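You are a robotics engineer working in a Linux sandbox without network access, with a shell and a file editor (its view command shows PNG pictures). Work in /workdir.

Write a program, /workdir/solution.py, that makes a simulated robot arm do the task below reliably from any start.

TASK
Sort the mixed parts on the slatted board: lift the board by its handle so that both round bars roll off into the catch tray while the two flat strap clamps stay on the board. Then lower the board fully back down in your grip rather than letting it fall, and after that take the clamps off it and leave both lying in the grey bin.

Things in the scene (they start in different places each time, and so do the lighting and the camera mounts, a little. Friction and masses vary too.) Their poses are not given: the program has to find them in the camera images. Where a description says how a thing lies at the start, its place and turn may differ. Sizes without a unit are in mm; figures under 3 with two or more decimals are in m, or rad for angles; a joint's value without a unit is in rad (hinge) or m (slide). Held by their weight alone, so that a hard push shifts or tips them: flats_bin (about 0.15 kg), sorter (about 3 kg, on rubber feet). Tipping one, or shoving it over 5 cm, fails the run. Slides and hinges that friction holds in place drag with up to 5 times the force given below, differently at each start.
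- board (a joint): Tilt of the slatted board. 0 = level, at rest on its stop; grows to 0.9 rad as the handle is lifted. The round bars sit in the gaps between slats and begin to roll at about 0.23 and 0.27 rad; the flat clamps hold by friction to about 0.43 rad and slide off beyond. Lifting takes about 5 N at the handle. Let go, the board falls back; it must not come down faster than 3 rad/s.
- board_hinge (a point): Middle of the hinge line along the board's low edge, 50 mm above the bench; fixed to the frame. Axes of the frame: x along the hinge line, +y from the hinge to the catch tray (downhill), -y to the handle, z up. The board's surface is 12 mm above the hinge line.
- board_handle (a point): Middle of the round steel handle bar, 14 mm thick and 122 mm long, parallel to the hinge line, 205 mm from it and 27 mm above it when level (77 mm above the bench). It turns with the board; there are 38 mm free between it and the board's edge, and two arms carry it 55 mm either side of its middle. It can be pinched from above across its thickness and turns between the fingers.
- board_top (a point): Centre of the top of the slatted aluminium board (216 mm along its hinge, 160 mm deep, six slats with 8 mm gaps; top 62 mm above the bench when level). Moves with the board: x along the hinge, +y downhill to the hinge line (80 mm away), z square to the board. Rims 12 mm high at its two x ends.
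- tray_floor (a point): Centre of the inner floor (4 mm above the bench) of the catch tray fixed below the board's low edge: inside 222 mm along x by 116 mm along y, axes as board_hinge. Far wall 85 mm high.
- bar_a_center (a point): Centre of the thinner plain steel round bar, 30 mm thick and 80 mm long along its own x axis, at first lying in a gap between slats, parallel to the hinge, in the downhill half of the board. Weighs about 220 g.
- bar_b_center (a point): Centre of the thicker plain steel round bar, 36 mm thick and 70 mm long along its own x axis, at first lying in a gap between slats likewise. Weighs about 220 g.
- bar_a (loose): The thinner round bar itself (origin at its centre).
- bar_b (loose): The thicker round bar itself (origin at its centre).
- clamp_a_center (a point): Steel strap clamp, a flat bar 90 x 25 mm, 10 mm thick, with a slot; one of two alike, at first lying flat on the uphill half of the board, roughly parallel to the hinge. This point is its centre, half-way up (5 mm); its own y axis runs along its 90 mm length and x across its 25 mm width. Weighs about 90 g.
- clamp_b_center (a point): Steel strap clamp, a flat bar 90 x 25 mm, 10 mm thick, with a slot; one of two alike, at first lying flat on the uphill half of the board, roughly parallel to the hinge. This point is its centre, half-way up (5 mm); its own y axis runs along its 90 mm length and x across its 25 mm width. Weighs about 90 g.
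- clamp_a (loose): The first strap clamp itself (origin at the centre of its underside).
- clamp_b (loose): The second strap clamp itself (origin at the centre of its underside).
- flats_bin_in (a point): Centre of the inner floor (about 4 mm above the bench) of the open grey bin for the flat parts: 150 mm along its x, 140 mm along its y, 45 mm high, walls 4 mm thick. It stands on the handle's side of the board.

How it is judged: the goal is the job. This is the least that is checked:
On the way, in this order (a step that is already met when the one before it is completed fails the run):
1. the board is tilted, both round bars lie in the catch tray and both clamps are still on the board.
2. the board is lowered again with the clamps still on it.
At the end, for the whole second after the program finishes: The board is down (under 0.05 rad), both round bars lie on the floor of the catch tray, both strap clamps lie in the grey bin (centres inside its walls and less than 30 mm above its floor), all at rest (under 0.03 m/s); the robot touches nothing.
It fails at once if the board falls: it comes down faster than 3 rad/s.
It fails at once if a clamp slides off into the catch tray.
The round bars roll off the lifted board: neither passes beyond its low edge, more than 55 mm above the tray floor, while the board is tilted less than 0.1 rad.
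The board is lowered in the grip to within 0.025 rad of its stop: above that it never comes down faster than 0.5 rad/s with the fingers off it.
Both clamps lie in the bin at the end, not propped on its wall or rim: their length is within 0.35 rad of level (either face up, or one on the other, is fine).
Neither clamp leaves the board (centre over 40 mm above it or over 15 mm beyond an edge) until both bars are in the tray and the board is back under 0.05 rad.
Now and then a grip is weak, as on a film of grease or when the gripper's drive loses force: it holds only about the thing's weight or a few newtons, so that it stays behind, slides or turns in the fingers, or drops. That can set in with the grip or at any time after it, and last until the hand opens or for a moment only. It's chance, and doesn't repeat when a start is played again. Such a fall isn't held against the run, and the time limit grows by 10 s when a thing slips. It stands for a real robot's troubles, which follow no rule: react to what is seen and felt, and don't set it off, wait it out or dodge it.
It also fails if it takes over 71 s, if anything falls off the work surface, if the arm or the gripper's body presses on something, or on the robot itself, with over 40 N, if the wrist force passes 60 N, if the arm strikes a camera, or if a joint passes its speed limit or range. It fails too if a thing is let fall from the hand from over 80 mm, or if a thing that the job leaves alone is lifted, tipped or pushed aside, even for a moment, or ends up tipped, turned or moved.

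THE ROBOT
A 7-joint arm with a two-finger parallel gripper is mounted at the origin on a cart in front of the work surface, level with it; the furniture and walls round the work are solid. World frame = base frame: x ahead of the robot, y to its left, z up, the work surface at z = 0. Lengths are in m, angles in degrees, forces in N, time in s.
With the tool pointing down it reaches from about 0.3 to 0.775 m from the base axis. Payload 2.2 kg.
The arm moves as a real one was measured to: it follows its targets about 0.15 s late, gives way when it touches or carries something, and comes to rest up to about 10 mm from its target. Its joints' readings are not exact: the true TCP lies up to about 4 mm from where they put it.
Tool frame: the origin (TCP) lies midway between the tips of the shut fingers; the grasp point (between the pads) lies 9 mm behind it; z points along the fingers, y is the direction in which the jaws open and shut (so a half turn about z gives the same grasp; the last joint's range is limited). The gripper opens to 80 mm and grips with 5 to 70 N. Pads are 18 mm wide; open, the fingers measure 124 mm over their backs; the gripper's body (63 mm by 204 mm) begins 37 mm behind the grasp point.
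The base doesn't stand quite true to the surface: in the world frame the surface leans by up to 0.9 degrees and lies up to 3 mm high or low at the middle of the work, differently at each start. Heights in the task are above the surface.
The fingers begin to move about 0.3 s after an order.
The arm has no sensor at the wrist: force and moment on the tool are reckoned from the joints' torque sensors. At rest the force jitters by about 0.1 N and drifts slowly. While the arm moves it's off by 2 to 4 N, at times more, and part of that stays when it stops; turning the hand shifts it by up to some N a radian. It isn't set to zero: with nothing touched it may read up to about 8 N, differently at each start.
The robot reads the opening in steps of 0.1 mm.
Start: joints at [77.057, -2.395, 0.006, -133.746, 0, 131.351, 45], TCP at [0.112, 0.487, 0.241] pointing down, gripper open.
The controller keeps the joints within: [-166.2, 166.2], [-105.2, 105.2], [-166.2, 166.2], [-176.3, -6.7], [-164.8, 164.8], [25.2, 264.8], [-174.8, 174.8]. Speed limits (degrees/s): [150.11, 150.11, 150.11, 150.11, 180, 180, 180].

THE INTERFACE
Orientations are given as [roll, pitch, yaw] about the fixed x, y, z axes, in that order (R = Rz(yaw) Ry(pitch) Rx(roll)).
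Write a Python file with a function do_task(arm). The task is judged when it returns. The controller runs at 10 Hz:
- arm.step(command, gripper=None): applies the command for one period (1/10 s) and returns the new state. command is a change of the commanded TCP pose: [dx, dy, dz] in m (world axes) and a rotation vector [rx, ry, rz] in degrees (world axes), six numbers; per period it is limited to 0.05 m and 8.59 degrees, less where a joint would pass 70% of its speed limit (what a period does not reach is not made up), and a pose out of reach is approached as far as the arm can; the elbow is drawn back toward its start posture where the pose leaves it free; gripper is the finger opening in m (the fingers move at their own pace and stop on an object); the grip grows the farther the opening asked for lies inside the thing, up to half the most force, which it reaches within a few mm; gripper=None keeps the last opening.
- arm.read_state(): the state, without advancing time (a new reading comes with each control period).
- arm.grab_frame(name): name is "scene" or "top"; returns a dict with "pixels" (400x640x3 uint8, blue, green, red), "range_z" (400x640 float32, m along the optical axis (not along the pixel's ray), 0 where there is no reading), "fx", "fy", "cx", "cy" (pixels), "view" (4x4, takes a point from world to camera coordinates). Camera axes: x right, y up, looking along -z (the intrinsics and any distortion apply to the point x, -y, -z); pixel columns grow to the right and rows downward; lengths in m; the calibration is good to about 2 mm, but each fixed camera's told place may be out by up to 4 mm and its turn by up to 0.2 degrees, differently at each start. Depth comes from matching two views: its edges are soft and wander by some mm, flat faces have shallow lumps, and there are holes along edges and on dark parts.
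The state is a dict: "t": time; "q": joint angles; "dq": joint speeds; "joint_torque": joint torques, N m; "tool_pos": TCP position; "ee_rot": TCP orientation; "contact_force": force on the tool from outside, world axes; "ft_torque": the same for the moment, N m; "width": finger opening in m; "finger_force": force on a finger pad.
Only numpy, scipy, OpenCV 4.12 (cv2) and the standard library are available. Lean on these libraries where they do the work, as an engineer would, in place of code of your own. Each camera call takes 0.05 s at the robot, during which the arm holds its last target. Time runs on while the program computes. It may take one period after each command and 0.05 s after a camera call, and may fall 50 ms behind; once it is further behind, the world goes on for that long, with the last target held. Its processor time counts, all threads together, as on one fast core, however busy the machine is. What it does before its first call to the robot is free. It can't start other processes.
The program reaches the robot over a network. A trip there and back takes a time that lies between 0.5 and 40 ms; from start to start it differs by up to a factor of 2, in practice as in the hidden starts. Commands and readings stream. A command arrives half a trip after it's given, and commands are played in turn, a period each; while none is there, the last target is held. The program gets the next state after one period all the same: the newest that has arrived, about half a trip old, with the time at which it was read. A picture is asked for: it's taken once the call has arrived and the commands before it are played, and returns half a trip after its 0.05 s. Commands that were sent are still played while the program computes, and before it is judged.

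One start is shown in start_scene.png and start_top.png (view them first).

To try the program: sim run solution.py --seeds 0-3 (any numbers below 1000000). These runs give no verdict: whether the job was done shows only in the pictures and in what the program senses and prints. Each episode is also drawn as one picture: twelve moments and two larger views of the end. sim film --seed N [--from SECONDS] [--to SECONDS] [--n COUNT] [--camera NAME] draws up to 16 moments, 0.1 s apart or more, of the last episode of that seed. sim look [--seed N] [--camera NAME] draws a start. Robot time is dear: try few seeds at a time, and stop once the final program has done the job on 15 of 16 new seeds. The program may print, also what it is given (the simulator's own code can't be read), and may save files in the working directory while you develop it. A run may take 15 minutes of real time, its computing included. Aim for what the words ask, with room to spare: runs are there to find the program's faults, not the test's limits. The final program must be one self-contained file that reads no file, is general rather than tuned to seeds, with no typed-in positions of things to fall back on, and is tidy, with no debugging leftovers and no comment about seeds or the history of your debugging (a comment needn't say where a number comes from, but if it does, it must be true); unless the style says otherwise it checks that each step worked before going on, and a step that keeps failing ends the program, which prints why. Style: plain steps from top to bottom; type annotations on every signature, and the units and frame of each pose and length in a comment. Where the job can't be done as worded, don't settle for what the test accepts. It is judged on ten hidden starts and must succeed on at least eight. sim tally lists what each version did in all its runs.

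View /workdir/start_scene.png

View /workdir/start_top.png

```bash
cd /workdir; ls -la; sim --help; sim run --help; sim film --help; sim look --help; python3 -V; nproc
```

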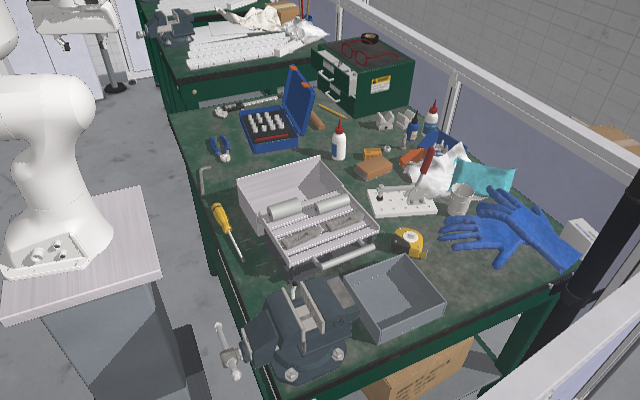

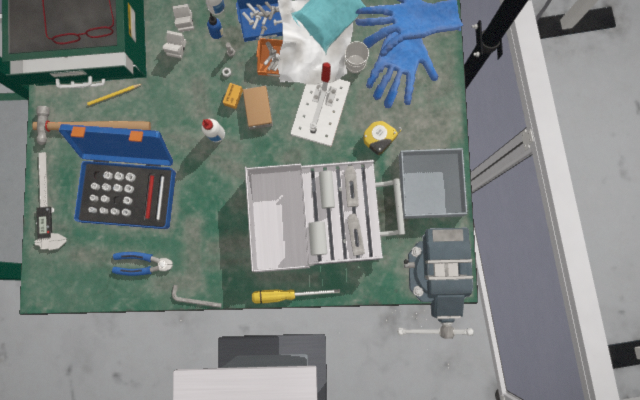

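```text
total 748
drwxr-xr-x  3 agent agent   4096 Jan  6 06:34 .
drwxr-xr-x 23 root  root    4096 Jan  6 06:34 ..
drwxr-xr-x  2 agent agent   4096 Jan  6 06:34 pics
-rw-r--r--  1 agent agent 392136 Jan  1  1970 start_scene.png
-rw-r--r--  1 agent agent 357299 Jan  1  1970 start_top.png
usage: sim [-h] {run,look,film,tally} ...

positional arguments:
  {run,look,film,tally}

options:
  -h, --help            show this help message and exit
usage: sim run [-h] [--seeds SEEDS] [--film] program

positional arguments:
  program

options:
  -h, --help     show this help message and exit
  --seeds SEEDS
  --film
usage: sim film [-h] [--seed SEED] [--from START] [--to STOP] [--n N]
                [--camera CAMERA]

options:
  -h, --help       show this help message and exit
  --seed SEED
  --from START
  --to STOP
  --n N
  --camera CAMERA
usage: sim look [-h] [--seed SEED] [--camera CAMERA]

options:
  -h, --help       show this help message and exit
  --seed SEED
  --camera CAMERA
Python 3.13.15
4
```

```bash
cd /workdir; mkdir -p data; cat > grab.py <<'E'
import pickle,time,os,glob
def do_task(arm):
    s=arm.read_state()
    d={'s':s,'top':[arm.grab_frame('top') for _ in range(3)],'scene':[arm.grab_frame('scene') for _ in range(2)]}
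    n=len(glob.glob('data/g*.pkl'))
    pickle.dump(d,open(f'data/g{n}.pkl','wb'))
    print(n,s if n==0 else '', arm.read_state()['t'])
E
sim run grab.py --seeds 0-7; ls data pics; python3 -c "import matplotlib"
```

```text
seed 0: ran (1.62 s)
  peaks (forces smoothed over 0.04 s; joint_speed as a share of its limit): {'wrist_N': 0.03, 'joint_speed': 0.0}
  printed:
    2  0.3167
seed 1: ran (1.62 s)
  peaks (forces smoothed over 0.04 s; joint_speed as a share of its limit): {'wrist_N': 0.03, 'joint_speed': 0.0}
  printed:
    0 {'t': 0.0, 'q': array([ 7.70571076e+01, -2.42629250e+00,  5.75144973e-03, -1.33835922e+02,
            3.92780188e-05,  1.31338281e+02,  4.50000620e+01]), 'dq': array([-0.03029741, -0.00806288,  0.02720455,  0.02072709,  0.00714364,
            0.03882326,  0.02204157]), 'joint_torque': array([  0.30560319, -27.47693195,   0.26794528,  23.27193076,
             0.37094714,   3.20655402,  -0.1761573 ]), 'tool_pos': array([0.11179446, 0.48666872, 0.24078269]), 'ee_rot': array([1.79999786e+02, 7.13485957e-02, 7.70626995e+01]), 'contact_force': array([-0.1081504 , -4.55557149, -1.38675807]), 'ft_torque': array([-0.21435339,  0.0480367 , -0.18041054]), 'finger_force': 0.0, 'width': 0.080556} 0.3167
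seed 2: ran (1.65 s)
  peaks (forces smoothed over 0.04 s; joint_speed as a share of its limit): {'wrist_N': 0.04, 'joint_speed': 0.0}
  printed:
    3  0.3417
seed 3: ran (1.65 s)
  peaks (forces smoothed over 0.04 s; joint_speed as a share of its limit): {'wrist_N': 0.05, 'joint_speed': 0.0}
  printed:
    1  0.3417
seed 4: ran (1.63 s)
  peaks (forces smoothed over 0.04 s; joint_speed as a share of its limit): {'wrist_N': 0.03, 'joint_speed': 0.0}
  printed:
    5  0.325
seed 5: ran (1.67 s)
  peaks (forces smoothed over 0.04 s; joint_speed as a share of its limit): {'wrist_N': 0.03, 'joint_speed': 0.0}
  printed:
    6  0.3583
seed 6: ran (1.64 s)
  peaks (forces smoothed over 0.04 s; joint_speed as a share of its limit): {'wrist_N': 0.03, 'joint_speed': 0.0}
  printed:
    4  0.3333
seed 7: ran (1.67 s)
  peaks (forces smoothed over 0.04 s; joint_speed as a share of its limit): {'wrist_N': 0.03, 'joint_speed': 0.0}
  printed:
    7  0.3583
8 run
data:
g0.pkl
g1.pkl
g2.pkl
g3.pkl
g4.pkl
g5.pkl
g6.pkl
g7.pkl

pics:
Traceback (most recent call last):
  File "<string>", line 1, in <module>
    import matplotlib
ModuleNotFoundError: No module named 'matplotlib'
```

```bash
cd /workdir; cat > v.py <<'E'
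import pickle,numpy as np,cv2
np.set_printoptions(precision=3,suppress=True)
D=[pickle.load(open(f'data/g{i}.pkl','rb')) for i in range(8)]
for c in('top','scene'):
    f=D[0][c][0];print(f['fx'],f['fy'],f['cx'],f['cy'],np.linalg.inv(f['view']),f.keys())
    cv2.imwrite(f'm_{c}.png',np.vstack([np.hstack([D[i+j][c][0]['pixels'] for j in range(2)]) for i in range(0,8,2)]))
E
python3 v.py
```

View /workdir/m_top.png

View /workdir/m_scene.png

```text
611.0285844506457 611.0285844506457 321.5133888394605 201.56881740368775 [[-0.019  0.994 -0.105  0.36 ]
 [-1.    -0.018  0.009 -0.176]
 [ 0.007  0.105  0.994  1.378]
 [ 0.     0.     0.     1.   ]] dict_keys(['pixels', 'range_z', 'fx', 'fy', 'cx', 'cy', 'view'])
428.90942320610526 428.90942320610526 320.4666238465711 197.77415809033042 [[ 0.878  0.32  -0.356  0.198]
 [-0.479  0.567 -0.67  -0.814]
 [-0.013  0.759  0.651  0.697]
 [ 0.     0.     0.     1.   ]] dict_keys(['pixels', 'range_z', 'fx', 'fy', 'cx', 'cy', 'view'])
```

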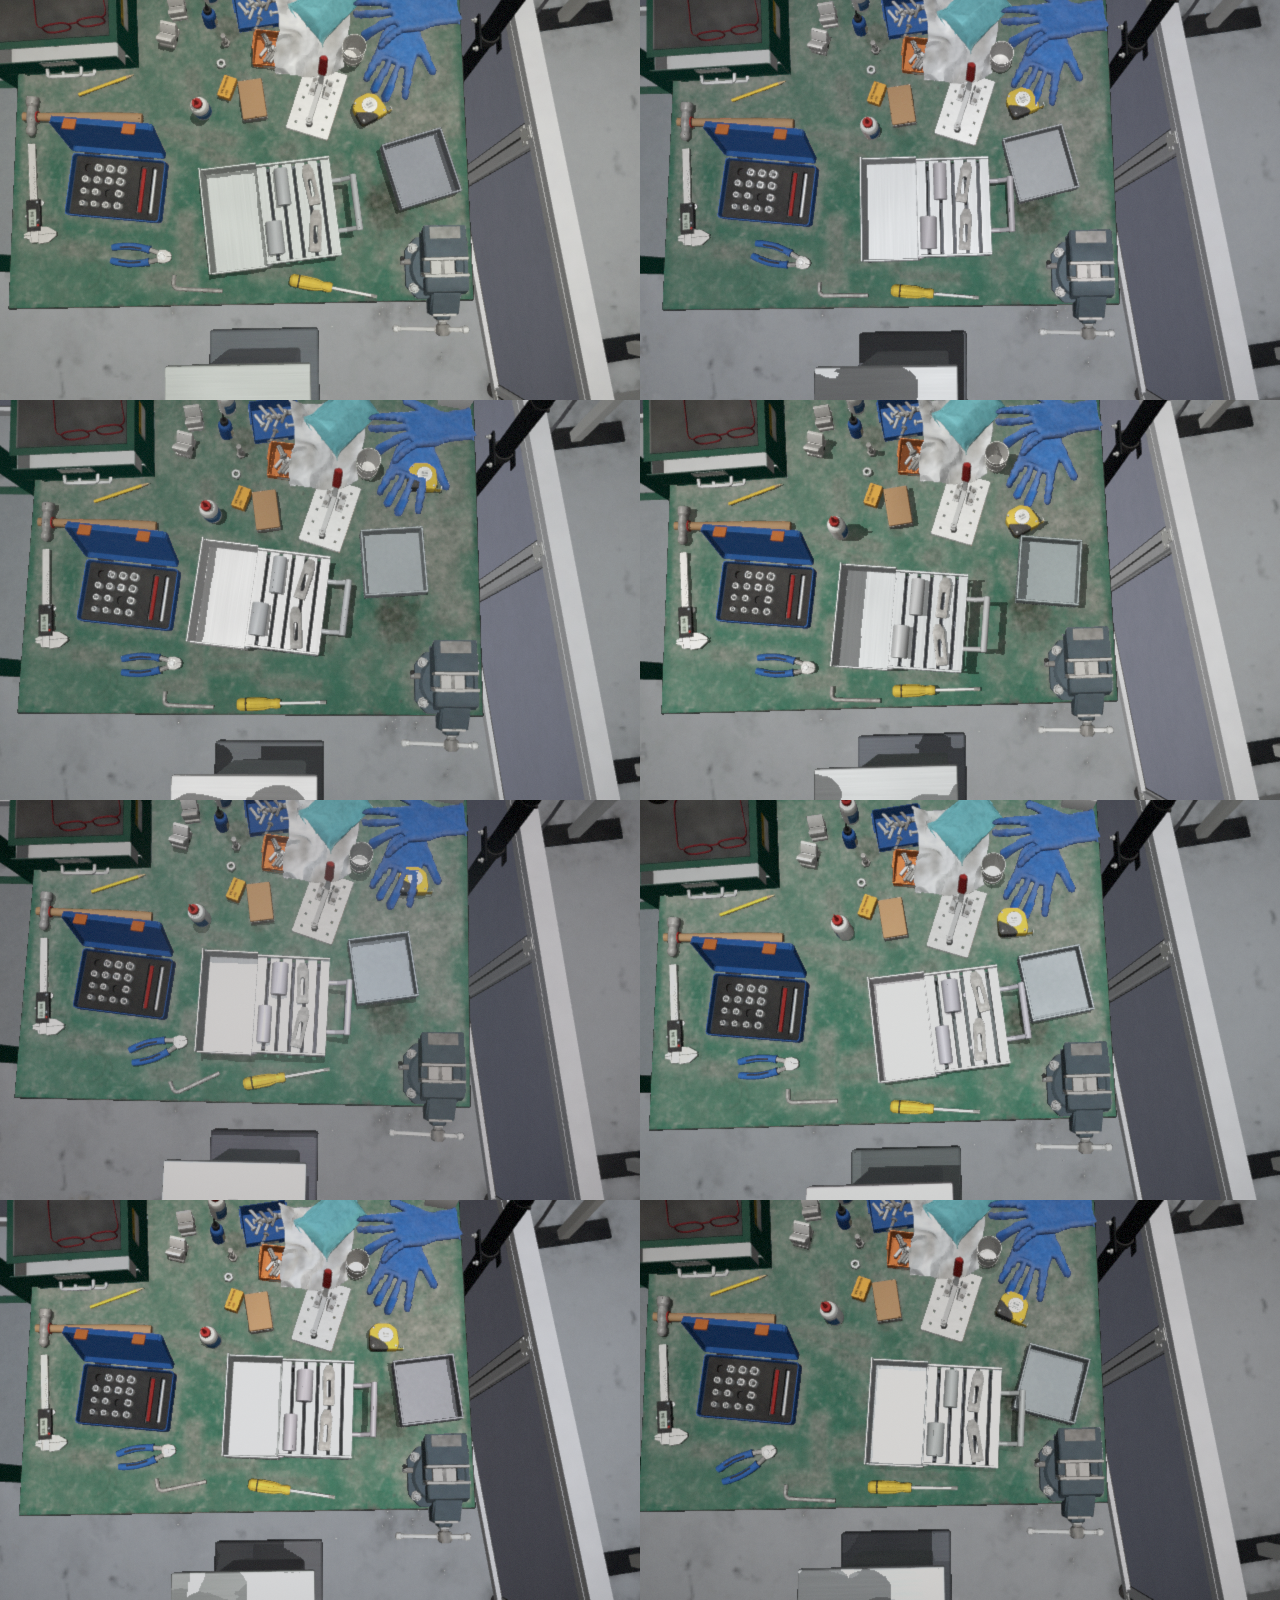

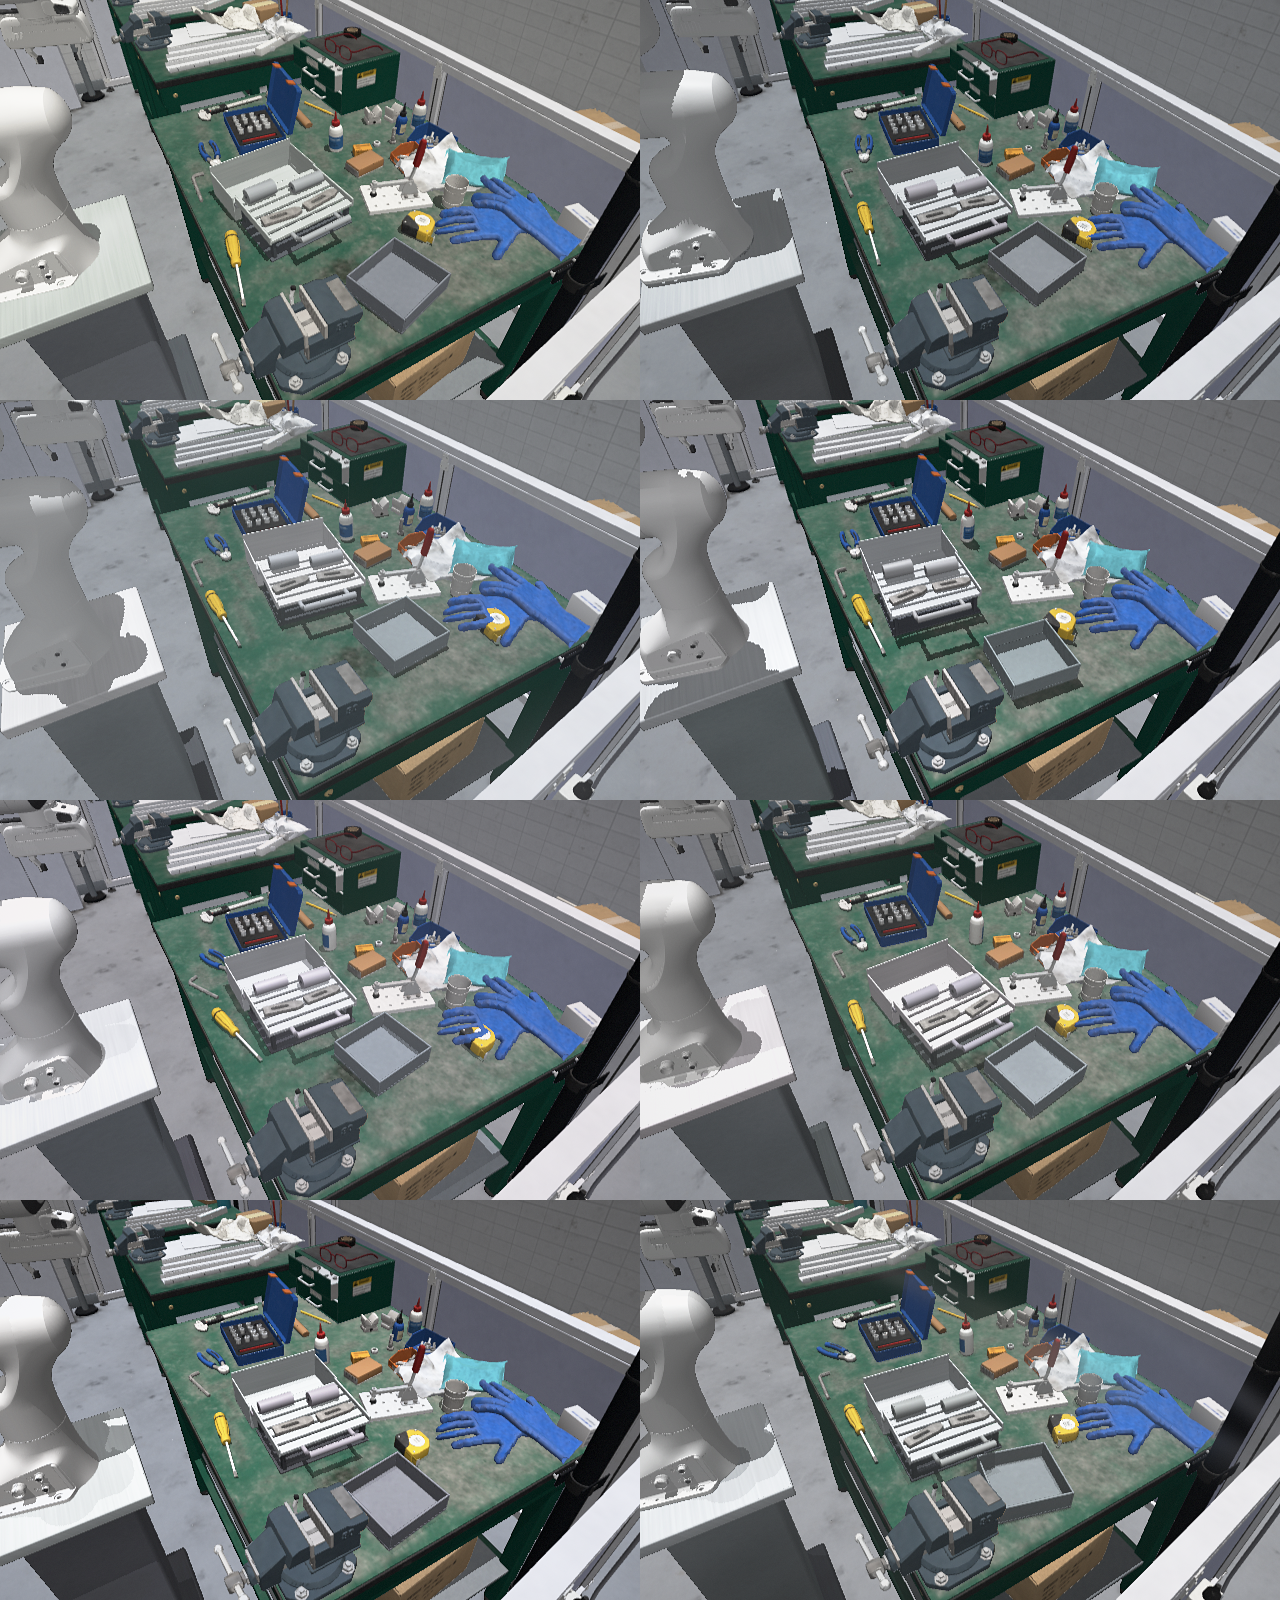

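```bash
cd /workdir; cat > v2.py <<'E'
import pickle,numpy as np,cv2
np.set_printoptions(precision=4,suppress=True)
D=[pickle.load(open(f'data/g{i}.pkl','rb')) for i in range(8)]
def cloud(f):
    z=f['range_z'];v,u=np.mgrid[:400,:640]
    P=np.stack([(u-f['cx'])/f['fx']*z,-(v-f['cy'])/f['fy']*z,-z],-1)
    T=np.linalg.inv(f['view']);return P@T[:3,:3].T+T[:3,3],z>0
rows=[]
for i in (0,7):
  for c,box in(('top',(120,300,180,480)),('scene',(130,310,190,490))):
    r=[]
    f=D[i][c][0];P,ok=cloud(f)
    h=cv2.applyColorMap(np.clip((P[...,2]+.01)/.11*255,0,255).astype('uint8'),cv2.COLORMAP_TURBO);h[~ok]=0
    for im in (f['pixels'],h): r.append(cv2.resize(im[box[0]:box[1],box[2]:box[3]],None,fx=3,fy=3,interpolation=cv2.INTER_NEAREST))
    rows.append(np.hstack(r))
    z0,z1=D[i][c][0]['range_z'],D[i][c][1]['range_z'];m=(z0>0)&(z1>0);print(np.percentile(abs(z0-z1)[m],[50,90]))
cv2.imwrite('m.png',np.vstack(rows))
E
python3 v2.py
```

View /workdir/m.png

```text
[0.0045 0.0137]
[0.0034 0.0133]
[0.0044 0.0133]
[0.0033 0.0135]
```

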